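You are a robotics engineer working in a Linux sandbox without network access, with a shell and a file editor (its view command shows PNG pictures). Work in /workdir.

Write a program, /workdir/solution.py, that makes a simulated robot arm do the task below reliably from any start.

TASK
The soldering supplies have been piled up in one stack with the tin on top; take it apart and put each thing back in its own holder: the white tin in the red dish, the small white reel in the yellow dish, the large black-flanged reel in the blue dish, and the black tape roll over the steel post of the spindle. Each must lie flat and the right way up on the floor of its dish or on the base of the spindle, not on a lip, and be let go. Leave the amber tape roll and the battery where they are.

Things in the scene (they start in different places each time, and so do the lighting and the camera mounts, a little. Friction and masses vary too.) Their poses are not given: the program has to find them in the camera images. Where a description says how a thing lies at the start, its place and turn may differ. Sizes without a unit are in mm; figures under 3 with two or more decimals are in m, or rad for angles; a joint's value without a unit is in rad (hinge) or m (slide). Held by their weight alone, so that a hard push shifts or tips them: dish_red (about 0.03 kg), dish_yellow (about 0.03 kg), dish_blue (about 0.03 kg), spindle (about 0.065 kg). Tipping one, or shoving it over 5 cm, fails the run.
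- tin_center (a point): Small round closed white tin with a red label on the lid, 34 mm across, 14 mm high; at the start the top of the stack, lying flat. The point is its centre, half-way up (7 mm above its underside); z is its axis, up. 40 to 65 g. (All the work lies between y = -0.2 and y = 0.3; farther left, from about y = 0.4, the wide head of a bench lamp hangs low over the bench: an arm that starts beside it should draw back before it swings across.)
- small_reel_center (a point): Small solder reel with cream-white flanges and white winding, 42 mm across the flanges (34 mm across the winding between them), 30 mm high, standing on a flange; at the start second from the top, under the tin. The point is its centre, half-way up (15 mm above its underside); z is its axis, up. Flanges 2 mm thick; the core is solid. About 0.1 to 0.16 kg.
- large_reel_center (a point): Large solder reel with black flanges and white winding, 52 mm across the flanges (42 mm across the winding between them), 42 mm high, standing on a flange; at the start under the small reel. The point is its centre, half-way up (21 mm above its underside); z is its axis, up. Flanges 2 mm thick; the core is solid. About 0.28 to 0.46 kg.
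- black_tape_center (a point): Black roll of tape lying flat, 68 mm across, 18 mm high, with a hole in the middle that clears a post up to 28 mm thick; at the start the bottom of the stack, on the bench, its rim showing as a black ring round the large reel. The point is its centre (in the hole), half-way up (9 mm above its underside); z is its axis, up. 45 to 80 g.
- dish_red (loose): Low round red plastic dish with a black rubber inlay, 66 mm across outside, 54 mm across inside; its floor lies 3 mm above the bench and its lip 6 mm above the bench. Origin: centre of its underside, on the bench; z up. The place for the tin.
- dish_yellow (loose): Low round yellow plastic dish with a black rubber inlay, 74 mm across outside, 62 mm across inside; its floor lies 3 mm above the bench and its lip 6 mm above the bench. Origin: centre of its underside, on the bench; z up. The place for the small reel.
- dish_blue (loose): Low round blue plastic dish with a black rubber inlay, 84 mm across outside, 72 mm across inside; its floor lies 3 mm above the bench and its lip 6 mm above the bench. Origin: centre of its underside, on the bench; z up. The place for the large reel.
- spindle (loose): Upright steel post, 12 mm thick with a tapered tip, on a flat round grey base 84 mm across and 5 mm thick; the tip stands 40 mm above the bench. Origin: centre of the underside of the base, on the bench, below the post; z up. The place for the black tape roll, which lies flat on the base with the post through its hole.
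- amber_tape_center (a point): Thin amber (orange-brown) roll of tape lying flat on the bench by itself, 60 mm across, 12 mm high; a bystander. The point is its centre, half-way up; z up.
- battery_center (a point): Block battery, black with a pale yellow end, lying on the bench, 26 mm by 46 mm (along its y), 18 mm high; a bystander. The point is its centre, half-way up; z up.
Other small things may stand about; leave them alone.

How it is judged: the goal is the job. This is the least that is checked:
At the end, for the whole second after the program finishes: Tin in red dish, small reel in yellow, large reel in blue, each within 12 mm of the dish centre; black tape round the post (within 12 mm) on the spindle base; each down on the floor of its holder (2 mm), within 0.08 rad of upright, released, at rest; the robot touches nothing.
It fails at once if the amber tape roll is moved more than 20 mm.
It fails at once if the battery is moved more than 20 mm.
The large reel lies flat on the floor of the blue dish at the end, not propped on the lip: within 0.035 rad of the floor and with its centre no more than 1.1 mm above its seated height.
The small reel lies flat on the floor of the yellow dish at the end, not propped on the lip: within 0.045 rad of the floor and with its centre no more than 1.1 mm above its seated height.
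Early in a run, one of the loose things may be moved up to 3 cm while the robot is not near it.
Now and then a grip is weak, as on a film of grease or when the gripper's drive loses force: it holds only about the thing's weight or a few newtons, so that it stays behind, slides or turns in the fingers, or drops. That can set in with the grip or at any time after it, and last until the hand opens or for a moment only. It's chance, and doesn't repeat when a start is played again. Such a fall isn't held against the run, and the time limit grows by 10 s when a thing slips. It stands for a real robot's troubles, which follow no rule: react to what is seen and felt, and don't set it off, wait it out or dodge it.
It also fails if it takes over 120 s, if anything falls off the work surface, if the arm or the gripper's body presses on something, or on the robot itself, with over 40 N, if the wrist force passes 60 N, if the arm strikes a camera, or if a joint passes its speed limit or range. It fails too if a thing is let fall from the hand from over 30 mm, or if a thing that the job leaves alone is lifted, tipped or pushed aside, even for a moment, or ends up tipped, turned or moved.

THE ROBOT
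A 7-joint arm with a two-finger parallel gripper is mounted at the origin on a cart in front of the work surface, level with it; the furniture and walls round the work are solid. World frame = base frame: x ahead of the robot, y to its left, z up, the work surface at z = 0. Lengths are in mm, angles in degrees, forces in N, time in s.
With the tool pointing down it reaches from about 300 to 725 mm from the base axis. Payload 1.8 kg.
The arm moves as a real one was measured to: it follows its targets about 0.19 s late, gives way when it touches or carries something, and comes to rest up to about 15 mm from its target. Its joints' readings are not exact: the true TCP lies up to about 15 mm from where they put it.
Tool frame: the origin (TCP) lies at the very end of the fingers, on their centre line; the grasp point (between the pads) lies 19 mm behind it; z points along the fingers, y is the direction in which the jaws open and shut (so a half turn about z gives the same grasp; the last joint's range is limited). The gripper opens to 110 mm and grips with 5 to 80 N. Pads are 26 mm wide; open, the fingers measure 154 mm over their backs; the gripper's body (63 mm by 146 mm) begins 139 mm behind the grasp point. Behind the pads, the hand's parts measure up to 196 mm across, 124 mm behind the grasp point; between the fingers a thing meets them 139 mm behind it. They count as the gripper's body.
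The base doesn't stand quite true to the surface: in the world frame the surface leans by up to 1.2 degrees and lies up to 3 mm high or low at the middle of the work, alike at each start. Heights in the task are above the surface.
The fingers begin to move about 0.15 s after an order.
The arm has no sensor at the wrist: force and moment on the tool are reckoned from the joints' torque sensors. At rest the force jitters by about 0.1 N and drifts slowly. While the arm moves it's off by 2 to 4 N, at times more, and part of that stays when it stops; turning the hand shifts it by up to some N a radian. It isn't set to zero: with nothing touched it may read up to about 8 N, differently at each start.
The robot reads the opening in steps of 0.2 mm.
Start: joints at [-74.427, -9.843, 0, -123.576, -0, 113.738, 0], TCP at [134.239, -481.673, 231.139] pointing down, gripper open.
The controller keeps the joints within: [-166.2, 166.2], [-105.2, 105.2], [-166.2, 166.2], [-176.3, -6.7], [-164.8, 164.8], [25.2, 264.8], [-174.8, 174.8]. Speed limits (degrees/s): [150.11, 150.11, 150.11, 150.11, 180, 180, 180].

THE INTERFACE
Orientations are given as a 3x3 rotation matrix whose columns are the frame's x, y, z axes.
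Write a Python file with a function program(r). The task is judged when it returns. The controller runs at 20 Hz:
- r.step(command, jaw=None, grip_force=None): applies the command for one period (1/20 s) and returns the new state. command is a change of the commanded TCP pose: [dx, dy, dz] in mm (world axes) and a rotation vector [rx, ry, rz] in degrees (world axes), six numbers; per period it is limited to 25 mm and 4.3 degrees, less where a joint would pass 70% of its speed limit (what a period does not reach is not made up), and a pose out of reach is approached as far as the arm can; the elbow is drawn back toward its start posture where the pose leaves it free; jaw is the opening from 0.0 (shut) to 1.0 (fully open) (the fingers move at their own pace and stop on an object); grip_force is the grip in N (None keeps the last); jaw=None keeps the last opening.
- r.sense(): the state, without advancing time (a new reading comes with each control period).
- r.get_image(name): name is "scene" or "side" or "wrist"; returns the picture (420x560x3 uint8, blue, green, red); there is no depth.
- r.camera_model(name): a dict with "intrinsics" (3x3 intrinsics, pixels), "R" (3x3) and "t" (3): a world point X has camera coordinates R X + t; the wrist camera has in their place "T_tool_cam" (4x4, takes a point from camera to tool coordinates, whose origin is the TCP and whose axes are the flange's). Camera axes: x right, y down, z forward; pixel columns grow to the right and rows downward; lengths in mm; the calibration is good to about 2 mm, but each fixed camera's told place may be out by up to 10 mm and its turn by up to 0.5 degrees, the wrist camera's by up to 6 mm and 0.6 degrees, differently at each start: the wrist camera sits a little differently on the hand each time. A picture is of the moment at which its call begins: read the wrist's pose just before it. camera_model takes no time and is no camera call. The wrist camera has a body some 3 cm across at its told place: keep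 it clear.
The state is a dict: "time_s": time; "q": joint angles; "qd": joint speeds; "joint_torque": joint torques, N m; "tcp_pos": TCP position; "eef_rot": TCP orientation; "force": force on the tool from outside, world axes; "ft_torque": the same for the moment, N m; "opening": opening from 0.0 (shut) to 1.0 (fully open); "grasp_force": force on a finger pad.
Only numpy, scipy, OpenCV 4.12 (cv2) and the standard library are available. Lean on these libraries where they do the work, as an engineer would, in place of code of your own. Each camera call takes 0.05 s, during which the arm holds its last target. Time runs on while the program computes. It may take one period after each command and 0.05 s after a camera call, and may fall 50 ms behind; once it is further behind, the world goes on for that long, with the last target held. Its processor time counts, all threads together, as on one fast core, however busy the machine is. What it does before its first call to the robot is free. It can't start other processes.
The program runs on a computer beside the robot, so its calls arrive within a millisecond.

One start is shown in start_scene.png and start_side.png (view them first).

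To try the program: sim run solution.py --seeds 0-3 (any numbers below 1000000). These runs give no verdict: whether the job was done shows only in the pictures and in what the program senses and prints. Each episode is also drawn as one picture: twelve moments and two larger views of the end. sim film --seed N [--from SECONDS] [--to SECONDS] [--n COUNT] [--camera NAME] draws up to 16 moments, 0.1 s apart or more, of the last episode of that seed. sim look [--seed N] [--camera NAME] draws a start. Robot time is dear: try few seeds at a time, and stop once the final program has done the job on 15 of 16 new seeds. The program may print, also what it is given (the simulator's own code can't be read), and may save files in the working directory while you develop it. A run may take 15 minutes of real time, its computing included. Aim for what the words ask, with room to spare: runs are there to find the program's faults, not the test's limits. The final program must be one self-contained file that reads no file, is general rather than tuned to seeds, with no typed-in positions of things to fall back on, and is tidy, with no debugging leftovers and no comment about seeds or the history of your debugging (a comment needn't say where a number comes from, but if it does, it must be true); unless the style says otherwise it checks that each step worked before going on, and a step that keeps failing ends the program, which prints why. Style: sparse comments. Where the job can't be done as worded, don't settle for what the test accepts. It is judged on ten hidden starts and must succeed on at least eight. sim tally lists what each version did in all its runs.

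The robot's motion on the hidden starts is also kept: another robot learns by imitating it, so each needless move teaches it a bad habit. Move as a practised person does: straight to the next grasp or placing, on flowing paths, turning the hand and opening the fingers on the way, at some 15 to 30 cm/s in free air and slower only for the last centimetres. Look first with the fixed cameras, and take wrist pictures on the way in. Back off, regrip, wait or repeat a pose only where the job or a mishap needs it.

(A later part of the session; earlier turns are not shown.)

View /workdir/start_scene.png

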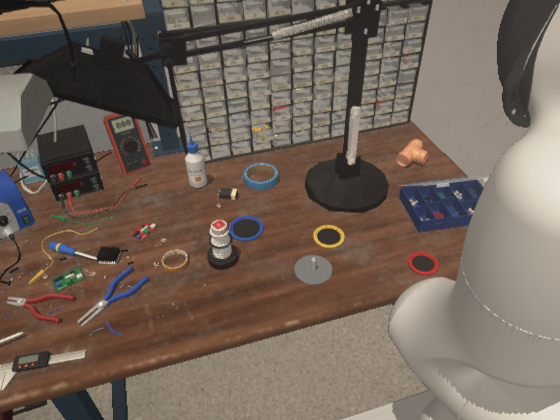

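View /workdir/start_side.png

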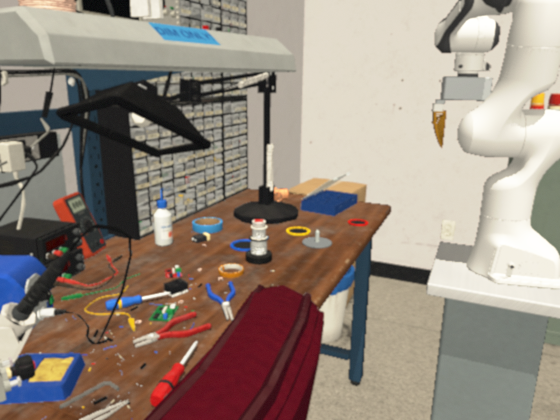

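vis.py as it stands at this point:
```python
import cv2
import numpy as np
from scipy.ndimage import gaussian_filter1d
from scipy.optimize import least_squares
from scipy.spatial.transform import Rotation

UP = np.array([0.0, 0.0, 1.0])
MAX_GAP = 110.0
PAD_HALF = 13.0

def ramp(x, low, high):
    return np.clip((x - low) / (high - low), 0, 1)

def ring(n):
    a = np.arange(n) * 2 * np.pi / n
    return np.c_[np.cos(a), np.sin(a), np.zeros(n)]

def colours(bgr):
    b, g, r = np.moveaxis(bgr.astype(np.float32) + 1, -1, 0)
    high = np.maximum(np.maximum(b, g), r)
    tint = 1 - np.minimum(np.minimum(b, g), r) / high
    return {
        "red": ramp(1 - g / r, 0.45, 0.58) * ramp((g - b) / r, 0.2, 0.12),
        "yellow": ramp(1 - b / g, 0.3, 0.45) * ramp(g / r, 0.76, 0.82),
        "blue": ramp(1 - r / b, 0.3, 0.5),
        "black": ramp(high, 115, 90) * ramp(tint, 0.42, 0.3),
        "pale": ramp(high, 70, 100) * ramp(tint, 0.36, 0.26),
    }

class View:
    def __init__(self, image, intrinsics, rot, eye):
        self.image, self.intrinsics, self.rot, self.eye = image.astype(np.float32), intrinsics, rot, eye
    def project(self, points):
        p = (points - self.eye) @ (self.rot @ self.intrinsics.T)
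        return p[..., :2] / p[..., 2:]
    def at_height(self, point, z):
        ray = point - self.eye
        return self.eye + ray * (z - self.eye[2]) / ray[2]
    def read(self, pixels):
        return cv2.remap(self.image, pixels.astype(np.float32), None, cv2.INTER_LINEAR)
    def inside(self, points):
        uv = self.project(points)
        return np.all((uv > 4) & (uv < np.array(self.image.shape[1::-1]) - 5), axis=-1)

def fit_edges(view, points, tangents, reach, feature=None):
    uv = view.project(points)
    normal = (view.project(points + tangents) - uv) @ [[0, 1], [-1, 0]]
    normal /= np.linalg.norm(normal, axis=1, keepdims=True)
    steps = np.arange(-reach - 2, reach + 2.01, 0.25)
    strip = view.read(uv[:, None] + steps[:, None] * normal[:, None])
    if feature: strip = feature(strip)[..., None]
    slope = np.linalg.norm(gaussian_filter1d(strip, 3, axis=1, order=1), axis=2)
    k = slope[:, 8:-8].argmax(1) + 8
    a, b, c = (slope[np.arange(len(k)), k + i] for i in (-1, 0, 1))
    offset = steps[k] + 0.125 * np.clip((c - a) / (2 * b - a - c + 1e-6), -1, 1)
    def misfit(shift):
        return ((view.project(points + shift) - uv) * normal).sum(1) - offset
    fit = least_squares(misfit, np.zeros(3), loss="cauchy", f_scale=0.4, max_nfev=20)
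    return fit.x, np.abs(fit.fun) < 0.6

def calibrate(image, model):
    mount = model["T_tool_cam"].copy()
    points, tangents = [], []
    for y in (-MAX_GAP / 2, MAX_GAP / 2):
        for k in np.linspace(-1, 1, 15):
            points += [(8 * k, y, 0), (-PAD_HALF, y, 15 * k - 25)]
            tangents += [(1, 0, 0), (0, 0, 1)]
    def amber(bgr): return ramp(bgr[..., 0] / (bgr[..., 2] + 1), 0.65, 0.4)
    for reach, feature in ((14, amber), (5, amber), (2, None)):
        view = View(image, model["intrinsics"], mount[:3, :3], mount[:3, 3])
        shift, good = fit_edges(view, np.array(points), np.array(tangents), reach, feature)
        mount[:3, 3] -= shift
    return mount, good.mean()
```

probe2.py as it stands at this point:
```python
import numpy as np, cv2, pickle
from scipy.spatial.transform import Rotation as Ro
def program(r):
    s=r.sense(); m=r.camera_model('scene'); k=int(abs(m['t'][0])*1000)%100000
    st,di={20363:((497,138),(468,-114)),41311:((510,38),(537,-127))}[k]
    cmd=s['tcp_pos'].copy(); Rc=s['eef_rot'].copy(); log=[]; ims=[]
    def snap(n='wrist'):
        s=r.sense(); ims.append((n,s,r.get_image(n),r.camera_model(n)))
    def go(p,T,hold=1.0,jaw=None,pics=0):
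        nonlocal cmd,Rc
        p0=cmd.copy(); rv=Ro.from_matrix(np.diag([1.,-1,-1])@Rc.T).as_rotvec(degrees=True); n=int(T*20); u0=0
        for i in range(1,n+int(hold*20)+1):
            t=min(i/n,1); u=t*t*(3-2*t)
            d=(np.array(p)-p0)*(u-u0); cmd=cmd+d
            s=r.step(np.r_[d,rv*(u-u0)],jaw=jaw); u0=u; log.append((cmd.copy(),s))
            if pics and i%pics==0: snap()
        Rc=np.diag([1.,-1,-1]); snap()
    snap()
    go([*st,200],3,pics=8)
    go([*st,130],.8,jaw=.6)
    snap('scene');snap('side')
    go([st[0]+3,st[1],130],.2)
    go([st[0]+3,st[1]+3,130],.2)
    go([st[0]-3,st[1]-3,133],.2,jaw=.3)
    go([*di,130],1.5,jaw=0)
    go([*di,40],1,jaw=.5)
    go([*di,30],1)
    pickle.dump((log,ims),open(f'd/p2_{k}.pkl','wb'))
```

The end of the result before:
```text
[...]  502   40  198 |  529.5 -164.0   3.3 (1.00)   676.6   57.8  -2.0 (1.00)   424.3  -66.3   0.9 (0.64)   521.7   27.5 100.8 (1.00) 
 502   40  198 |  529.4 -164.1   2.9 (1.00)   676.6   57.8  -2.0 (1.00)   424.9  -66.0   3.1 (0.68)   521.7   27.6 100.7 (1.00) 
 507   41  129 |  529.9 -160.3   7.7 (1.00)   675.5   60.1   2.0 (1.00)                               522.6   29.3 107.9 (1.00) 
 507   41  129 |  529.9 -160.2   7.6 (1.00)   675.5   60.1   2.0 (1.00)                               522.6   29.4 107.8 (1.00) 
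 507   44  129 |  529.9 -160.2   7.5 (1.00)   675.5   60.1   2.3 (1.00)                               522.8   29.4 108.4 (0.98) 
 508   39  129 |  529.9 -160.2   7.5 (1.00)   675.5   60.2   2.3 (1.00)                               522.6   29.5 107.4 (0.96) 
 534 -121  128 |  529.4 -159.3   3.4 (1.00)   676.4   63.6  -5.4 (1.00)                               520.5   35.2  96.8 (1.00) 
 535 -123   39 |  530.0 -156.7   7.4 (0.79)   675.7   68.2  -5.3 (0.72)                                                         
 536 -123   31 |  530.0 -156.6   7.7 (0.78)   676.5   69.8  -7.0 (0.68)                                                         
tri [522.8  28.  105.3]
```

```bash
cd /workdir; python3 - <<'E'
s=open('vis.py').read()
s=s.replace("""        p = (points - self.eye) @ (self.rot @ self.intrinsics.T)
        return p[..., :2] / p[..., 2:]""","""        p = (points - self.eye) @ self.rot
        p = p[..., :2] / p[..., 2:]
        p = p * (1 + K1 * np.minimum((p * p).sum(-1, keepdims=True), 2))
        return p * self.intrinsics[0, 0] + self.intrinsics[:2, 2]""").replace("UP =","import sys;K1=float(sys.argv[1])\nUP =")
open('vis.py','w').write(s)
E
for k in -0.02 -0.035; do python3 a.py $k; done
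cat > b.py <<'E'
import pickle,numpy as np,cv2
from scipy.ndimage import gaussian_filter1d as G
log,ims=pickle.load(open('d/p2_20363.pkl','rb'))
for i in (0,1,2,3):
    cv2.imwrite(f'd/w{i}.png',ims[i][2])
cv2.imwrite('m.png',np.vstack([np.hstack([ims[i][2],ims[i+1][2]]) for i in (0,3)]))
E
python3 b.py
```

```text
d/start_18604.pkl [-0.7  0.7  4.1] 0.9333333333333333
d/start_12980.pkl [ 3.6 -0.5  0.7] 0.9
d/start_20786.pkl [-0.   1.8  3.2] 0.95
d/start_30113.pkl [-1.9  0.5 -2.7] 0.9666666666666667
d/start_46659.pkl [-5.1 -0.8 -0.5] 1.0
d/start_54146.pkl [-0.  -1.1  6.2] 0.9333333333333333
d/start_41311.pkl [2.  4.7 2.6] 0.9666666666666667
d/start_20363.pkl [ 2.8 -0.9  3.4] 0.8166666666666667
 236 -329  220 |  484.0 -123.6   3.0 (1.00)                               493.6   -1.4  -4.3 (0.71)                             
 306 -207  215 |  483.1 -123.1   3.3 (1.00)   427.7   96.5  -3.3 (1.00)   490.0   -7.0   4.4 (1.00)                             
 364  -82  209 |  482.5 -122.7   3.6 (1.00)   426.1   97.4  -4.7 (1.00)   489.6   -5.1   4.3 (1.00)   518.4  138.4 105.3 (1.00) 
 423   26  206 |  481.2 -121.0   8.1 (1.00)   423.7   97.5  -7.2 (1.00)   488.6   -3.6   4.2 (1.00)   516.6  141.5  96.9 (1.00) 
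 468  106  202 |  480.4 -120.5   7.8 (1.00)   433.0  109.7  -4.1 (1.00)   488.2   -1.7   8.2 (0.96)   513.5  139.9  93.1 (1.00) 
 488  138  197 |  480.1 -119.9   8.6 (1.00)   432.1  109.6  -3.4 (1.00)   487.9   -1.0   8.5 (1.00)   512.8  138.7  98.5 (0.96) 
 489  138  198 |  480.2 -119.6   8.8 (1.00)   432.0  109.6  -3.8 (1.00)   487.9   -1.0   8.4 (1.00)   512.8  138.7  99.2 (0.96) 
 489  138  198 |  480.2 -119.6   8.7 (1.00)   432.1  109.7  -3.7 (1.00)   487.9   -1.0   8.3 (1.00)   512.8  138.7  98.8 (0.96) 
 489  138  198 |  480.2 -119.6   8.7 (1.00)   432.0  109.7  -3.9 (1.00)   487.9   -1.0   8.2 (1.00)   512.8  138.7  98.5 (0.94) 
 493  140  129 |  480.7 -116.5  12.0 (0.97)   431.2  111.4  -1.7 (0.82)   487.7    0.8   9.3 (0.99)   513.0  140.0 105.0 (0.94) 
 494  140  129 |  480.6 -116.6  11.8 (0.99)   431.5  111.4  -1.0 (0.83)   487.7    0.9   9.2 (0.99)   513.0  140.1 104.9 (0.96) 
 493  142  129 |  480.6 -116.5  12.0 (0.99)   431.8  111.4  -0.5 (0.81)   487.7    0.9   9.1 (1.00)   513.0  140.1 105.0 (0.96) 
 494  139  129 |  480.8 -116.1  12.2 (0.99)                               487.7    0.9   9.2 (1.00)   513.2  140.1 105.4 (0.98) 
 469 -109  127 |  480.4 -119.4   4.3 (1.00)   433.9  113.1  -1.5 (1.00)   488.2   -1.7   3.1 (1.00)                             
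 465 -113   39 |  480.9 -117.3   7.4 (1.00)   433.4  114.6   2.5 (0.71)   488.3   -0.2   6.4 (1.00)                             
 466 -113   32 |  480.9 -117.1   7.6 (1.00)   429.5  121.2  -5.3 (0.74)   488.3   -0.0   6.5 (1.00)                             
tri [514.7 138.8 107.8]
 236 -352  221 |  549.6 -138.9  -9.4 (0.65)                               429.3  -66.5  -3.1 (0.78)                             
 308 -250  215 |  543.0 -145.4   2.8 (1.00)                               427.3  -68.5   0.7 (1.00)                             
 373 -145  210 |  542.2 -145.1   4.2 (1.00)   681.7   58.4  -0.9 (0.65)   426.8  -67.9   1.9 (1.00)   527.0   28.7 101.7 (1.00) 
 433  -54  205 |  541.4 -145.0   3.1 (1.00)   677.9   56.7   4.9 (1.00)   426.3  -67.0   4.2 (1.00)   524.9   29.2  98.3 (1.00) 
 481   15  201 |  540.0 -144.7   5.5 (1.00)   676.8   57.4   2.6 (1.00)   425.5  -66.3   4.3 (0.85)   522.2   27.9  97.6 (1.00) 
 501   41  197 |  530.0 -163.2   7.2 (1.00)   676.4   57.5   1.7 (1.00)   424.5  -66.3   1.9 (0.68)   521.6   27.4 100.4 (1.00) 
 502   40  198 |  530.0 -163.3   6.6 (1.00)   676.5   57.6   1.6 (1.00)   425.2  -65.9   4.1 (0.65)   521.6   27.5 100.7 (1.00) 
 502   40  198 |  530.1 -163.1   7.0 (1.00)   676.5   57.6   1.6 (1.00)   424.2  -66.3   0.9 (0.64)   521.6   27.5 100.4 (1.00) 
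 502   40  198 |  530.1 -163.3   6.5 (1.00)   676.5   57.6   1.6 (1.00)   425.0  -66.0   3.4 (0.68)   521.6   27.5 100.4 (1.00) 
 507   41  129 |  530.7 -159.0  12.0 (1.00)   675.4   59.9   5.5 (1.00)                               522.5   29.3 107.6 (1.00) 
 507   41  129 |  530.7 -159.0  11.7 (1.00)   675.5   59.9   5.4 (1.00)                               522.5   29.4 107.5 (1.00) 
 507   44  129 |  530.7 -158.9  11.9 (1.00)   675.3   59.9   5.7 (1.00)                               522.6   29.4 108.2 (0.98) 
 508   39  129 |  530.7 -159.0  11.6 (0.99)   675.4   59.9   5.8 (1.00)                               522.5   29.5 107.1 (0.96) 
 534 -121  128 |  529.3 -159.3   3.3 (1.00)   676.3   61.3   1.8 (1.00)                               521.6   33.8 100.6 (1.00) 
 535 -123   39 |  529.9 -156.8   7.2 (0.79)   676.6   69.0  -3.2 (0.67)                                                         
 536 -123   31 |  529.9 -156.6   7.5 (0.78)   678.8   77.1 -14.2 (0.51)                                                         
tri [523.3  28.  107.4]
d/start_18604.pkl [-0.8  0.7  4.3] 0.9333333333333333
d/start_12980.pkl [ 3.5 -0.4  1. ] 0.9
d/start_20786.pkl [-0.1  1.8  3.4] 0.9333333333333333
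d/start_30113.pkl [-1.9  0.5 -2.5] 0.9666666666666667
d/start_46659.pkl [-5.1 -0.8 -0.3] 1.0
d/start_54146.pkl [-0.1 -1.1  6.4] 0.9333333333333333
d/start_41311.pkl [1.9 4.7 2.9] 0.9666666666666667
d/start_20363.pkl [ 2.7 -0.9  3.7] 0.8333333333333334
 236 -329  220 |  482.9 -126.5  10.1 (1.00)                               492.9   -5.1   3.9 (0.67)                             
 306 -207  215 |  482.9 -123.7   6.4 (1.00)   427.8   93.2   3.6 (1.00)   489.7   -8.9   9.6 (1.00)                             
 364  -82  209 |  482.5 -122.7   4.9 (1.00)   426.4   96.7  -2.3 (1.00)   489.6   -5.4   6.1 (1.00)   517.7  134.0 114.0 (1.00) 
 423   26  206 |  481.4 -120.7   9.8 (1.00)   423.7   97.5  -7.1 (1.00)   488.6   -3.6   4.6 (1.00)   516.6  141.0  98.8 (1.00) 
 468  106  202 |  481.1 -119.5  11.4 (1.00)   432.9  109.7  -4.4 (1.00)   488.3   -1.6   9.2 (0.93)   513.5  139.9  93.1 (1.00) 
 488  138  197 |  481.1 -118.5  13.2 (1.00)   432.0  109.6  -3.5 (1.00)   488.1   -0.8   9.8 (1.00)   512.7  138.7  98.3 (0.96) 
 489  138  198 |  481.2 -118.1  13.4 (1.00)   432.0  109.6  -3.9 (1.00)   488.2   -0.8   9.7 (1.00)   512.8  138.7  98.9 (0.96) 
 489  138  198 |  481.2 -118.1  13.4 (1.00)   432.0  109.7  -3.7 (1.00)   488.1   -0.8   9.6 (1.00)   512.7  138.7  98.7 (0.96) 
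 489  138  198 |  481.2 -118.1  13.4 (1.00)   432.0  109.7  -3.9 (1.00)   488.1   -0.8   9.5 (1.00)   512.7  138.7  98.3 (0.94) 
 493  140  129 |  482.0 -114.6  17.4 (0.81)   431.3  111.4  -1.6 (0.82)   488.0    1.1  10.8 (0.99)   512.9  140.0 104.7 (0.94) 
 494  140  129 |  482.0 -114.9  17.0 (0.82)   431.6  111.4  -0.6 (0.85)   488.1    1.2  10.7 (0.99)   512.9  140.1 104.7 (0.96) 
 493  142  129 |  482.0 -114.6  17.3 (0.72)   431.8  111.4  -0.4 (0.81)   488.0    1.2  10.7 (0.99)   513.0  140.1 104.8 (0.96) 
 494  139  129 |  482.3 -114.0  17.8 (0.79)                               488.1    1.2  10.6 (1.00)   513.1  140.1 105.2 (0.98) 
 469 -109  127 |  480.3 -119.4   4.1 (1.00)   435.0  111.7   2.5 (1.00)   488.4   -1.9   4.0 (1.00)                             
 465 -113   39 |  480.8 -117.3   7.2 (1.00)   431.3  119.2  -1.1 (0.72)   488.6   -0.5   7.8 (1.00)                             
 466 -113   32 |  480.8 -117.2   7.4 (1.00)   430.1  121.3  -2.9 (0.79)   488.6   -0.4   8.0 (1.00)                             
tri [515.1 138.7 110.4]
 236 -352  221 |  553.9 -135.6 -11.4 (0.58)                               427.3  -72.3   7.3 (0.71)                             
 308 -250  215 |  542.2 -146.9   8.4 (1.00)                               427.3  -69.6   4.0 (1.00)                             
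 373 -145  210 |  542.1 -145.4   6.8 (1.00)   681.7   56.8   6.8 (0.64)   426.8  -68.0   2.6 (1.00)   526.8   26.5 107.4 (1.00) 
 433  -54  205 |  541.5 -144.9   4.6 (1.00)   677.2   55.5  11.5 (0.85)   426.2  -67.0   4.0 (1.00)   525.0   28.9  99.7 (1.00) 
 481   15  201 |  540.2 -144.3   7.5 (1.00)   676.6   57.0   6.2 (1.00)   425.6  -66.3   4.5 (0.85)   522.2   27.9  97.5 (1.00) 
 501   41  197 |  530.5 -162.5  10.2 (1.00)   676.4   57.4   4.5 (1.00)   424.5  -66.3   2.2 (0.69)   521.5   27.4 100.2 (1.00) 
 502   40  198 |  530.4 -162.6   9.4 (1.00)   676.5   57.5   4.4 (1.00)   425.3  -65.9   4.4 (0.65)   521.6   27.5 100.5 (1.00) 
 502   40  198 |  530.6 -162.4   9.8 (1.00)   676.5   57.5   4.3 (1.00)   424.2  -66.3   1.0 (0.64)   521.5   27.5 100.1 (1.00) 
 502   40  198 |  530.5 -162.7   9.3 (1.00)   676.5   57.5   4.3 (1.00)   424.9  -66.0   3.2 (0.74)   521.5   27.5 100.2 (1.00) 
 507   41  129 |  531.4 -158.1  15.3 (0.99)   675.3   59.7   8.3 (0.99)                               522.4   29.3 107.3 (1.00) 
 507   41  129 |  531.3 -158.1  14.9 (0.96)   675.4   59.8   7.9 (0.99)                               522.4   29.4 107.3 (1.00) 
 507   44  129 |  531.3 -157.9  15.4 (0.94)   675.3   59.8   8.4 (1.00)                               522.6   29.4 107.9 (0.98) 
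 508   39  129 |  531.3 -158.1  14.8 (0.96)   675.3   59.8   8.4 (1.00)                               522.4   29.5 106.9 (0.96) 
 534 -121  128 |  529.3 -159.4   3.1 (1.00)   676.2   59.7   7.1 (0.94)                               522.4   32.8 103.5 (1.00) 
 535 -123   39 |  529.9 -156.8   7.1 (0.79)   677.1   68.8  -0.2 (0.68)                                                         
 536 -123   31 |  529.9 -156.6   7.4 (0.78)   680.5   80.3 -16.0 (0.61)                                                         
tri [523.6  28.  109.1]
```

```bash
cd /workdir; python3 - <<'E'
s=open('probe2.py').read()
i=s.index("    go([*st,200],3")
s=s[:i]+'''    def touch(xy,z):
        nonlocal cmd
        f0=None
        for i in range(80):
            s=r.sense(); d=np.r_[0.12*(np.array(xy)-s['tcp_pos'][:2]),-.6]; cmd=cmd+d
            s=r.step(np.r_[d,0,0,0]); log.append((cmd.copy(),s))
            if i==10: f0=s['force'][2]
            if f0 is not None and s['force'][2]-f0>8: break
        print('touch',[(round(c[2],1),round(s['tcp_pos'][2],1),round(s['force'][2]-f0,1)) for c,s in log[-24::2]].__repr__().replace('np.float64',''))
    go([*st,260],3,pics=8)
    for z in (220,170,135): go([*st,z],.7,hold=.4)
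    go([*st,125],.4,hold=.5,jaw=.1); touch(st,0)
    go([*st,140],.5,jaw=1); go([*st,200],.7)
    go([*di,200],1.5,pics=8)
    for z in (130,80,40): go([*di,z],.7,hold=.4)
    go([*di,30],.4,hold=.5,jaw=.1); touch(di,0)
    go([*di,50],.5,jaw=1); go([*di,130],.7)
    pickle.dump((log,ims),open(f'd/p3_{k}.pkl','wb'))
'''
s=s.replace("((497,138),(468,-114)),41311:((510,38),(537,-127))","((513,140),(481,-117)),41311:((522,29),(530,-157))")
open('probe3.py','w').write(s)
s=open('vis.py').read()
s=s.replace("    if feature: strip = feature(strip)[..., None]","    strip = feature(strip)[..., None] if feature else strip**float(sys.argv[2])")
open('vis.py','w').write(s)
E
sim run probe3.py --seeds 0-1; sed -i 's/p2_/p3_/' a.py; python3 a.py -0.015 1|tail -n +9;  python3 a.py -0.015 2.2
```

```text
seed 0: ran (29.05 s)
  peaks (forces smoothed over 0.04 s; joint_speed as a share of its limit): {'wrist_N': 10.37, 'joint_speed': 0.23}
  printed:
    touch [((111.8), (116.2), (1.4)), ((110.6), (115.0), (1.1)), ((109.4), (113.8), (1.2)), ((108.2), (112.6), (1.2)), ((107.0), (111.4), (1.2)), ((105.8), (110.8), (3.5)), ((104.6), (110.8), (3.5)), ((103.4), (110.7), (4.3)), ((102.2), (110.6), (5.4)), ((101.0), (110.5), (6.0)), ((99.8), (110.4), (7.0)), ((98.6), (110.4), (7.7))]
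    touch [((12.0), (16.8), (0.3)), ((10.8), (15.6), (0.2)), ((9.6), (14.4), (0.4)), ((8.4), (13.2), (0.6)), ((7.2), (12.8), (3.9)), ((6.0), (12.8), (3.7)), ((4.8), (12.8), (3.5)), ((3.6), (12.8), (4.0)), ((2.4), (12.7), (4.9)), ((1.2), (12.6), (5.9)), ((-0.0), (12.6), (6.9)), ((-1.2), (12.5), (8.0))]
seed 1: ran (28.95 s)
  peaks (forces smoothed over 0.04 s; joint_speed as a share of its limit): {'wrist_N': 9.47, 'joint_speed': 0.19}
  printed:
    touch [((112.4), (116.9), (0.3)), ((111.2), (115.6), (0.4)), ((110.0), (114.4), (-0.0)), ((108.8), (113.2), (0.2)), ((107.6), (112.3), (2.5)), ((106.4), (112.3), (2.8)), ((105.2), (112.3), (3.2)), ((104.0), (112.1), (4.2)), ((102.8), (112.1), (5.0)), ((101.6), (112.0), (5.9)), ((100.4), (111.9), (6.7)), ((99.2), (111.8), (7.5))]
    touch [((12.6), (17.1), (1.0)), ((11.4), (15.9), (1.1)), ((10.2), (14.7), (0.8)), ((9.0), (13.6), (3.2)), ((7.8), (13.5), (3.8)), ((6.6), (13.5), (3.9)), ((5.4), (13.5), (4.0)), ((4.2), (13.4), (4.7)), ((3.0), (13.3), (5.4)), ((1.8), (13.3), (6.1)), ((0.6), (13.2), (6.8)), ((-0.6), (13.1), (7.7))]
seed 0 drawn, picture: /workdir/pics/film_12_0.png
seed 1 drawn, picture: /workdir/pics/film_12_1.png
2 run
 240 -328  236 |  484.5 -122.7  -0.6 (1.00)                               491.3   -6.8  -0.3 (1.00)                             
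 313 -206  243 |  483.1 -123.3   0.4 (1.00)   427.8   98.2  -8.4 (1.00)   490.1   -6.8   1.2 (1.00)                             
 375  -82  246 |  482.3 -123.6   0.5 (1.00)   425.9   97.5  -8.6 (1.00)   489.7   -5.5   1.2 (1.00)   519.1  140.8  98.0 (1.00) 
 435   29  254 |  480.9 -122.2   7.2 (1.00)   423.4   96.6 -11.1 (1.00)   488.4   -4.9   2.9 (1.00)   516.5  141.7  89.4 (1.00) 
 482  109  257 |  479.4 -123.5   2.3 (1.00)   431.8  108.8 -10.5 (1.00)   488.1   -3.2   6.0 (1.00)   513.3  138.7  89.1 (1.00) 
 506  141  256 |  478.6 -123.1   2.4 (1.00)   432.0  108.5  -6.7 (0.99)   487.7   -2.4   6.1 (1.00)   513.7  137.7  99.2 (0.96) 
 508  141  256 |  478.7 -122.8   2.6 (1.00)   431.7  108.6  -7.2 (1.00)   487.8   -2.4   5.8 (0.97)   513.9  137.8 100.1 (0.98) 
 508  141  256 |  478.8 -122.5   3.0 (1.00)   431.6  108.7  -7.7 (1.00)   487.9   -2.1   6.3 (0.97)   514.1  137.9 100.7 (0.94) 
 508  141  256 |  478.7 -122.7   2.8 (1.00)   431.6  108.7  -7.8 (1.00)   487.9   -2.1   6.3 (0.99)   514.0  137.8 100.6 (1.00) 
 509  143  219 |  479.0 -121.1   5.3 (1.00)   431.7  109.3  -5.1 (1.00)   487.8   -1.3   7.3 (1.00)   513.4  138.4 101.4 (1.00) 
 509  143  169 |  479.5 -118.9   8.0 (1.00)   432.0  110.5  -1.5 (1.00)   487.7   -0.0   8.3 (0.85)   513.1  139.4 103.5 (1.00) 
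 509  142  134 |  479.7 -117.6   9.4 (1.00)   432.2  111.3   0.6 (0.97)   487.8    1.4  10.3 (0.76)   512.8  140.1 104.7 (1.00) 
 509  142  126 |  479.9 -117.0  10.1 (1.00)                               487.5    1.0   8.7 (1.00)                             
 515  143  134 |  479.9 -116.8   9.7 (1.00)   432.3  111.8   0.9 (0.94)   488.0    2.7  12.0 (0.74)                             
 515  143  195 |  479.3 -119.7   6.0 (1.00)   431.9  110.4  -3.4 (0.99)   487.8   -0.2   7.4 (0.81)                             
 517  132  195 |  479.2 -120.0   5.4 (1.00)   431.9  110.5  -3.7 (1.00)   487.9   -0.2   8.0 (0.75)                             
 513   52  194 |  480.3 -118.9   6.9 (1.00)   430.7  112.0  -9.2 (1.00)   488.0   -1.8   4.9 (1.00)                             
 498  -49  196 |  480.8 -119.9   5.9 (1.00)                               487.8   -2.4  -0.1 (1.00)                             
 488 -110  196 |  480.5 -120.4   3.4 (0.97)   432.4  114.9  -9.7 (1.00)   487.9   -2.0  -1.1 (1.00)                             
 487 -112  196 |  480.3 -120.5   2.8 (1.00)   432.6  114.7  -9.4 (1.00)   487.9   -2.2  -0.8 (1.00)                             
 487 -113  196 |  480.3 -120.5   2.7 (1.00)   432.6  114.6  -9.2 (1.00)   488.0   -2.2  -0.9 (1.00)                             
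 487 -114  196 |  480.3 -120.5   2.8 (0.97)   432.6  114.7  -9.4 (1.00)   488.0   -2.2  -0.8 (1.00)                             
 478 -115  128 |  481.0 -119.1   6.4 (1.00)   433.2  114.2  -3.5 (1.00)   488.1   -1.3   2.4 (1.00)                             
 478 -117   79 |  481.3 -118.0   7.9 (1.00)   433.5  114.1   0.2 (1.00)   488.1   -0.3   3.9 (0.97)                             
 477 -118   39 |  481.4 -117.2   8.6 (1.00)                               487.9    0.6   4.7 (0.85)                             
 478 -118   31 |  481.2 -116.9   8.3 (0.65)                               488.1    0.1   6.2 (1.00)                             
 485 -119   45 |  491.5 -155.9   9.8 (1.00)                               487.9    0.9   4.4 (0.69)                             
 484 -119  127 |  490.9 -158.0   7.1 (1.00)   433.1  114.8  -3.6 (1.00)   488.1   -0.9   2.4 (0.97)                             
tri [515.  137.9 105.5]
 241 -358  236 |  545.2 -143.9  -3.3 (1.00)                                                                                     
 316 -257  242 |  543.7 -144.8  -2.1 (1.00)                               427.3  -68.2  -1.9 (1.00)                             
 383 -153  245 |  542.3 -145.8   0.0 (1.00)   679.7   55.6  -0.3 (1.00)   426.6  -68.5   0.3 (1.00)   527.1   29.2  97.2 (1.00) 
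 446  -61  253 |  541.0 -146.7  -1.1 (1.00)   678.6   56.0  -1.0 (1.00)   426.0  -68.1   2.2 (1.00)   524.6   28.3  94.8 (1.00) 
 496    7  256 |  539.2 -147.3  -1.0 (1.00)   677.6   56.1  -3.8 (1.00)   424.6  -67.8   0.5 (0.89)   521.7   26.9  92.9 (1.00) 
 519   33  255 |  528.8 -166.3   0.2 (1.00)   677.1   56.2  -4.8 (1.00)                               520.9   26.5  95.4 (1.00) 
 521   32  256 |  528.7 -166.3  -0.3 (1.00)   677.1   56.3  -5.0 (1.00)                               520.9   26.5  95.1 (1.00) 
 520   32  256 |  528.8 -166.3  -0.2 (1.00)   677.2   56.3  -4.8 (1.00)                               520.9   26.6  94.9 (1.00) 
 520   32  256 |  528.8 -166.3  -0.3 (1.00)   677.1   56.3  -4.8 (1.00)                               520.9   26.6  95.1 (1.00) 
 519   33  219 |  529.0 -164.7   3.0 (1.00)   676.5   57.1  -1.8 (1.00)                               522.7   27.0 104.8 (1.00) 
 519   33  169 |  529.6 -162.0   6.7 (1.00)   676.0   58.8   1.1 (1.00)                               522.4   28.4 105.8 (1.00) 
 519   32  134 |  530.0 -160.2   9.0 (1.00)   675.5   60.0   2.9 (1.00)                               522.3   29.3 106.6 (1.00) 
 519   32  126 |  530.3 -159.3  10.2 (1.00)   675.3   60.2   3.8 (1.00)                                                         
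 525   32  134 |  529.9 -160.0   8.3 (1.00)   675.5   60.4   2.7 (1.00)                                                         
 525   33  195 |  529.4 -162.9   4.3 (1.00)   676.4   58.5  -0.6 (1.00)                                                         
 525   24  195 |  529.3 -163.2   3.4 (1.00)   676.6   58.6  -1.3 (1.00)   425.4  -65.2   4.0 (0.67)                             
 525  -31  195 |  529.1 -163.2  -0.2 (1.00)   677.0   59.3  -2.5 (1.00)   424.9  -65.3   1.9 (1.00)                             
 527 -103  197 |  528.9 -162.0  -2.3 (1.00)   677.2   60.2  -4.2 (1.00)   425.7  -65.2   2.4 (1.00)                             
 529 -148  196 |  529.2 -161.0   0.1 (1.00)   677.5   61.2  -5.3 (1.00)   425.8  -65.3   2.3 (0.99)                             
 530 -151  196 |  529.1 -161.0   0.3 (1.00)   677.3   60.9  -4.7 (1.00)   425.7  -65.3   2.1 (1.00)                             
 530 -151  196 |  529.1 -161.0   0.3 (1.00)   677.3   61.0  -5.0 (1.00)   425.6  -65.3   2.1 (1.00)                             
 530 -151  196 |  529.1 -161.0   0.3 (1.00)   677.3   61.0  -4.9 (1.00)   425.7  -65.3   2.2 (0.99)                             
 528 -153  127 |  529.7 -159.2   4.7 (1.00)   676.3   61.2   0.6 (1.00)   424.5  -63.8   2.1 (0.82)                             
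 528 -153   78 |  530.4 -158.0   7.4 (1.00)   676.2   63.9   0.5 (0.61)   424.9  -62.8   4.0 (0.78)                             
 528 -154   39 |  530.9 -157.2   9.1 (1.00)                               425.3  -62.1   5.5 (0.76)                             
 528 -154   31 |  531.0 -156.9   9.8 (0.71)                                                                                     
 535 -155   46 |  533.2 -185.6   9.1 (0.99)                               425.7  -62.2   5.9 (0.79)                             
 535 -153  127 |  532.5 -188.0   5.7 (1.00)   676.4   62.0   0.0 (1.00)   425.4  -63.8   3.5 (0.88)                             
tri [523.2  26.6 105.4]
d/start_18604.pkl [-0.3  0.7  3.1] 0.9333333333333333
d/start_12980.pkl [ 4.  -0.5 -0.3] 0.9166666666666666
d/start_20786.pkl [0.4 1.8 2.2] 0.95
d/start_30113.pkl [-1.5  0.5 -3.6] 0.9666666666666667
d/start_46659.pkl [-4.6 -0.8 -1.7] 1.0
d/start_54146.pkl [ 0.4 -1.1  5.2] 0.9333333333333333
d/start_41311.pkl [2.4 4.7 1.8] 0.9666666666666667
d/start_20363.pkl [ 3.2 -0.9  2.5] 0.8166666666666667
 240 -328  236 |  480.5 -128.8   9.7 (1.00)                               488.4  -13.0   7.3 (1.00)                             
 313 -206  243 |  481.3 -126.1   9.8 (1.00)   427.1   91.7   0.5 (1.00)   488.7  -10.8   8.7 (1.00)                             
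 375  -82  246 |  482.0 -123.5   9.4 (1.00)   426.6   94.0  -0.4 (1.00)   489.5   -7.0   7.6 (1.00)   517.1  132.5 110.7 (1.00) 
 435   29  254 |  481.8 -119.4  17.9 (0.94)   425.1   95.2  -2.7 (1.00)   489.0   -4.7  10.0 (1.00)   516.6  137.8 101.8 (1.00) 
 482  109  257 |  481.3 -119.3  11.9 (1.00)   434.1  108.6  -2.2 (0.97)   489.6   -1.6  14.4 (1.00)   514.9  137.7  99.5 (0.90) 
 506  141  256 |  481.0 -118.2  12.2 (1.00)   435.2  108.9   3.5 (0.97)   489.7   -0.1  14.6 (1.00)   516.8  137.6 114.7 (0.96) 
 508  141  256 |  481.0 -118.0  12.2 (1.00)   435.1  109.0   3.1 (1.00)   489.7   -0.1  14.3 (0.97)   517.0  137.7 115.4 (0.94) 
 508  141  256 |  481.2 -117.6  12.9 (1.00)   434.9  109.1   2.4 (1.00)   489.8    0.1  14.8 (0.97)   517.0  137.8 114.9 (0.94) 
 508  141  256 |  481.1 -117.8  12.5 (1.00)   434.9  109.1   2.4 (1.00)   489.8    0.1  14.8 (0.97)   516.9  137.7 114.7 (0.94) 
 509  143  219 |  481.4 -116.5  13.7 (1.00)   435.0  109.7   3.8 (0.99)   489.7    0.7  14.5 (1.00)   516.6  138.4 114.0 (1.00) 
 509  143  169 |  481.7 -115.0  14.6 (1.00)   434.9  110.8   5.5 (0.96)   489.4    1.9  14.3 (0.83)   515.9  139.3 113.2 (1.00) 
 509  142  134 |  481.7 -114.0  15.1 (1.00)   435.0  111.6   7.0 (0.94)   489.5    3.4  16.0 (0.74)   515.3  140.0 112.3 (1.00) 
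 509  142  126 |  481.8 -113.6  15.4 (1.00)                               489.2    2.6  13.6 (0.99)                             
 515  143  134 |  481.8 -113.4  15.2 (1.00)   435.2  112.1   7.3 (0.89)   489.5    3.9  16.1 (0.76)                             
 515  143  195 |  481.5 -115.4  13.5 (1.00)   435.0  110.8   4.6 (0.97)   489.6    1.7  14.0 (0.82)                             
 517  132  195 |  481.4 -116.0  12.9 (1.00)   435.0  110.6   4.3 (1.00)   489.9    1.9  15.5 (0.79)                             
 513   52  194 |  482.8 -115.6  15.8 (0.97)   433.3  111.1  -2.5 (1.00)   489.8   -1.2  11.4 (0.99)                             
 498  -49  196 |  483.1 -118.6  15.3 (1.00)                               489.1   -3.1   5.3 (1.00)                             
 488 -110  196 |  482.6 -120.3  12.6 (0.96)   434.5  111.9  -3.4 (1.00)   489.1   -3.3   4.1 (1.00)                             
 487 -112  196 |  482.4 -120.5  12.2 (0.97)   434.7  111.6  -3.1 (1.00)   489.1   -3.5   4.3 (1.00)                             
 487 -113  196 |  482.4 -120.5  12.1 (0.97)   434.8  111.4  -2.7 (1.00)   489.2   -3.5   4.4 (1.00)                             
 487 -114  196 |  482.4 -120.5  12.0 (0.97)   434.7  111.6  -3.0 (1.00)   489.2   -3.5   4.3 (1.00)                             
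 478 -115  128 |  482.7 -119.1  13.0 (0.89)   434.9  111.7   1.2 (1.00)   489.1   -2.4   6.2 (1.00)                             
 478 -117   79 |  482.8 -118.0  13.1 (0.96)   435.0  112.0   3.7 (1.00)   489.0   -1.2   6.8 (0.96)                             
 477 -118   39 |  482.8 -117.2  12.8 (0.90)                               488.8   -0.2   7.2 (0.82)                             
 478 -118   31 |  482.7 -117.0  12.5 (0.71)                               489.0   -0.7   8.6 (1.00)                             
 485 -119   45 |  492.8 -155.4  14.2 (0.97)                               488.8   -0.1   7.4 (0.74)                             
 484 -119  127 |  492.3 -157.4  13.4 (0.99)   434.8  112.4   0.9 (1.00)   489.1   -1.9   6.0 (0.97)                             
tri [515.4 137.8 106.1]
 241 -358  236 |  540.0 -149.9   6.8 (1.00)                                                                                     
 316 -257  242 |  540.8 -148.0   6.9 (1.00)                               426.7  -72.1   5.9 (1.00)                             
 383 -153  245 |  541.4 -146.5   7.1 (1.00)   676.9   52.1   6.8 (1.00)   427.2  -70.3   7.3 (1.00)   525.0   22.5 109.3 (1.00) 
 446  -61  253 |  541.0 -145.9   5.3 (1.00)   677.3   54.5   4.7 (1.00)   427.5  -68.4   9.3 (1.00)   524.7   25.2 106.1 (1.00) 
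 496    7  256 |  539.9 -145.7   5.4 (1.00)   676.9   55.5   1.4 (1.00)   426.8  -67.0   7.4 (0.85)   523.3   26.0 103.4 (0.98) 
 519   33  255 |  529.9 -164.0   6.7 (1.00)   676.6   55.8   0.4 (1.00)                               523.3   26.4 107.1 (1.00) 
 521   32  256 |  529.8 -164.1   6.2 (1.00)   676.7   55.9   0.3 (1.00)                               523.4   26.4 107.2 (1.00) 
 520   32  256 |  530.0 -164.0   6.4 (1.00)   676.7   55.9   0.5 (1.00)                               523.4   26.4 106.9 (1.00) 
 520   32  256 |  530.0 -164.0   6.3 (1.00)   676.7   55.9   0.5 (1.00)                               523.4   26.4 107.3 (1.00) 
 519   33  219 |  530.2 -162.7   8.5 (1.00)   676.3   56.8   2.5 (1.00)                               525.5   26.8 116.1 (0.94) 
 519   33  169 |  530.6 -160.3  11.0 (1.00)   675.8   58.5   4.5 (1.00)                               524.9   28.2 114.4 (1.00) 
 519   32  134 |  531.0 -158.7  12.7 (1.00)   675.5   59.7   5.6 (1.00)                               524.6   29.1 113.7 (1.00) 
 519   32  126 |  531.2 -157.7  13.9 (1.00)   675.2   59.9   6.6 (1.00)                                                         
 525   32  134 |  530.8 -158.6  11.9 (1.00)   675.4   60.2   5.6 (1.00)                                                         
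 525   33  195 |  530.5 -161.1   9.3 (1.00)   676.1   58.2   3.4 (1.00)                                                         
 525   24  195 |  530.4 -161.5   8.4 (1.00)   676.3   58.3   2.6 (1.00)   429.6  -64.0  13.4 (0.65)                             
 525  -31  195 |  530.1 -162.1   4.5 (1.00)   676.7   58.4   1.6 (1.00)   427.2  -65.1   7.2 (1.00)                             
 527 -103  197 |  530.0 -161.6   3.1 (1.00)   676.8   58.6   0.6 (1.00)   428.5  -66.0   8.9 (1.00)                             
 529 -148  196 |  530.5 -161.0   6.6 (1.00)   677.0   58.8   0.1 (1.00)   428.9  -66.8   9.6 (0.93)                             
 530 -151  196 |  530.4 -161.0   6.6 (1.00)   676.8   58.4   0.6 (1.00)   428.9  -66.9   9.4 (0.94)                             
 530 -151  196 |  530.4 -161.0   6.6 (1.00)   676.9   58.5   0.4 (1.00)   428.8  -66.9   9.4 (0.94)                             
 530 -151  196 |  530.4 -161.0   6.7 (1.00)   676.9   58.5   0.4 (1.00)   428.8  -66.9   9.4 (0.94)                             
 528 -153  127 |  531.0 -159.3   9.6 (1.00)   676.1   59.1   4.6 (1.00)   427.8  -65.3   8.1 (0.81)                             
 528 -153   78 |  531.6 -158.1  11.6 (1.00)   675.9   61.4   4.7 (0.64)   427.2  -64.0   7.9 (0.79)                             
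 528 -154   39 |  532.1 -157.2  12.9 (1.00)                               427.7  -63.2   9.0 (0.81)                             
 528 -154   31 |  532.4 -157.0  14.0 (0.72)                                                                                     
 535 -155   46 |  534.3 -185.4  12.5 (0.97)                               428.3  -63.3   9.7 (0.86)                             
 535 -153  127 |  533.6 -187.7  10.4 (1.00)   676.2   59.9   4.0 (1.00)   428.2  -65.1   8.7 (0.85)                             
tri [523.5  26.6 106. ]
```

View /workdir/pics/film_12_0.png

```bash
cd /workdir; cat > b.py <<'E'
import pickle,numpy as np,cv2
np.set_printoptions(precision=0,suppress=True)
log,ims=pickle.load(open('d/p2_41311.pkl','rb'))
def ray(m,uv):
    d=m['R'].T@np.linalg.solve(m['intrinsics'],[*uv,1]); return -m['R'].T@m['t'],d/np.linalg.norm(d)
for a in [(183,115),(60,82),(150,52),(75,35),(45,52)]:
  for b in [(203,140),(152,148),(57,113),(125,84)]:
    R=[ray(ims[13][3],a),ray(ims[14][3],b)];A=[np.eye(3)-np.outer(d,d) for e,d in R]
    p=np.linalg.solve(sum(A),sum(x@e for x,(e,d) in zip(A,R))); e=np.linalg.norm(A[0]@(p-R[0][0]))
    if e<14: print(a,b,p,e)
o=[]
for k in (20363,41311):
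    log,ims=pickle.load(open(f'd/p3_{k}.pkl','rb')); o.append(np.hstack([cv2.resize(ims[i][2][60:330,100:460],None,fx=2,fy=2) for i in (16,19)]))
cv2.imwrite('m.png',np.vstack(o))
E
python3 b.py
```

View /workdir/m.png

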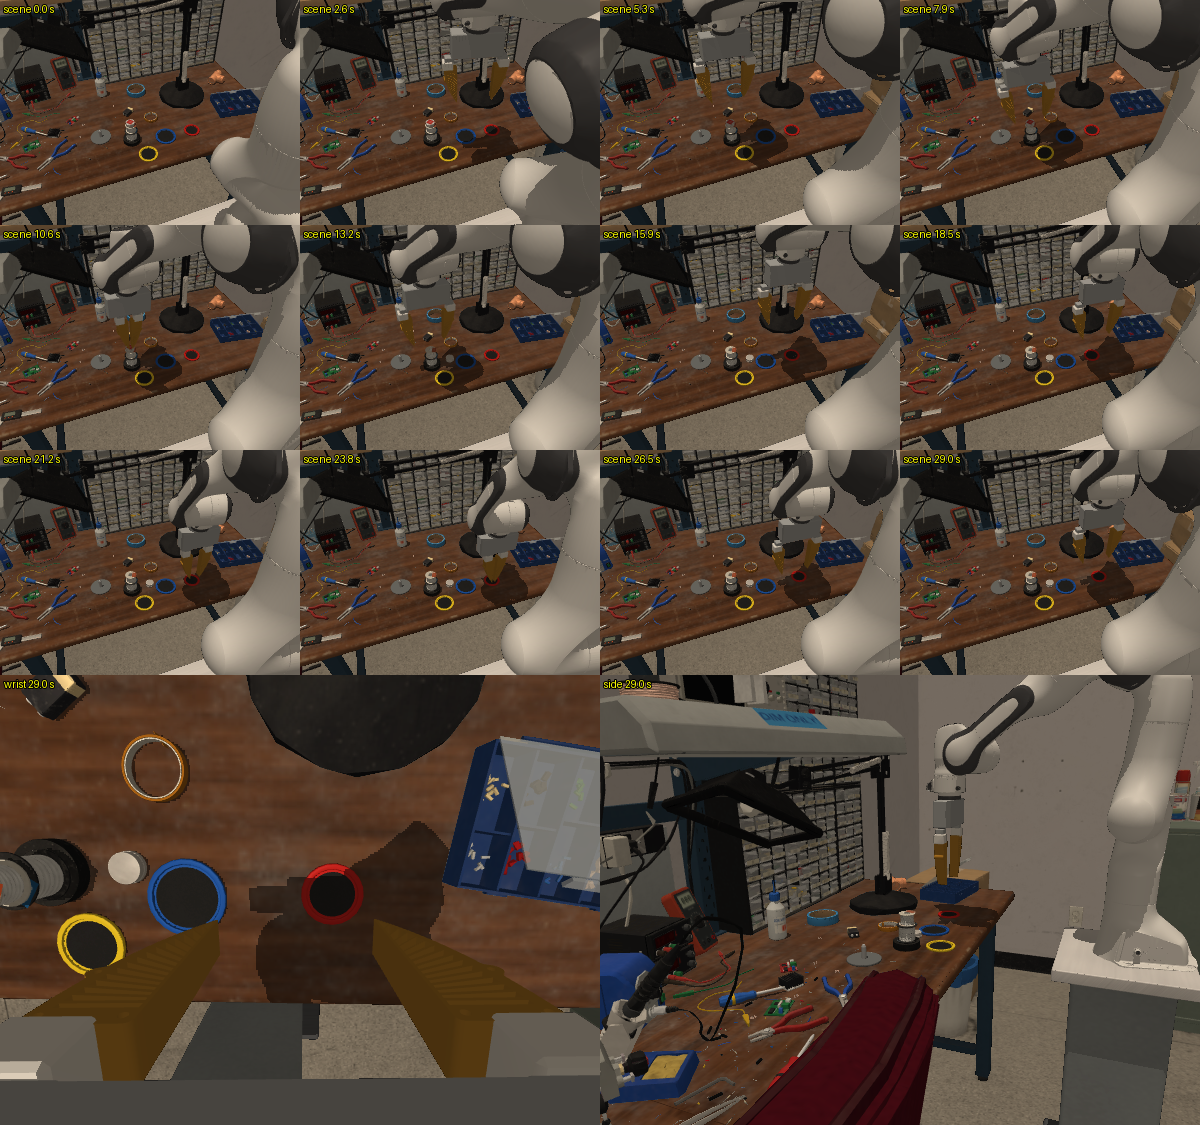

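```text
(183, 115) (203, 140) [675. 244. 289.] 1.3620583812127076
(75, 35) (57, 113) [942. 431. 363.] 6.046656865345836
(75, 35) (125, 84) [763. 410. 427.] 4.237793051844762
(45, 52) (57, 113) [876. 489. 364.] 0.49134617381879586
(45, 52) (125, 84) [718. 461. 424.] 1.177055181333063
```

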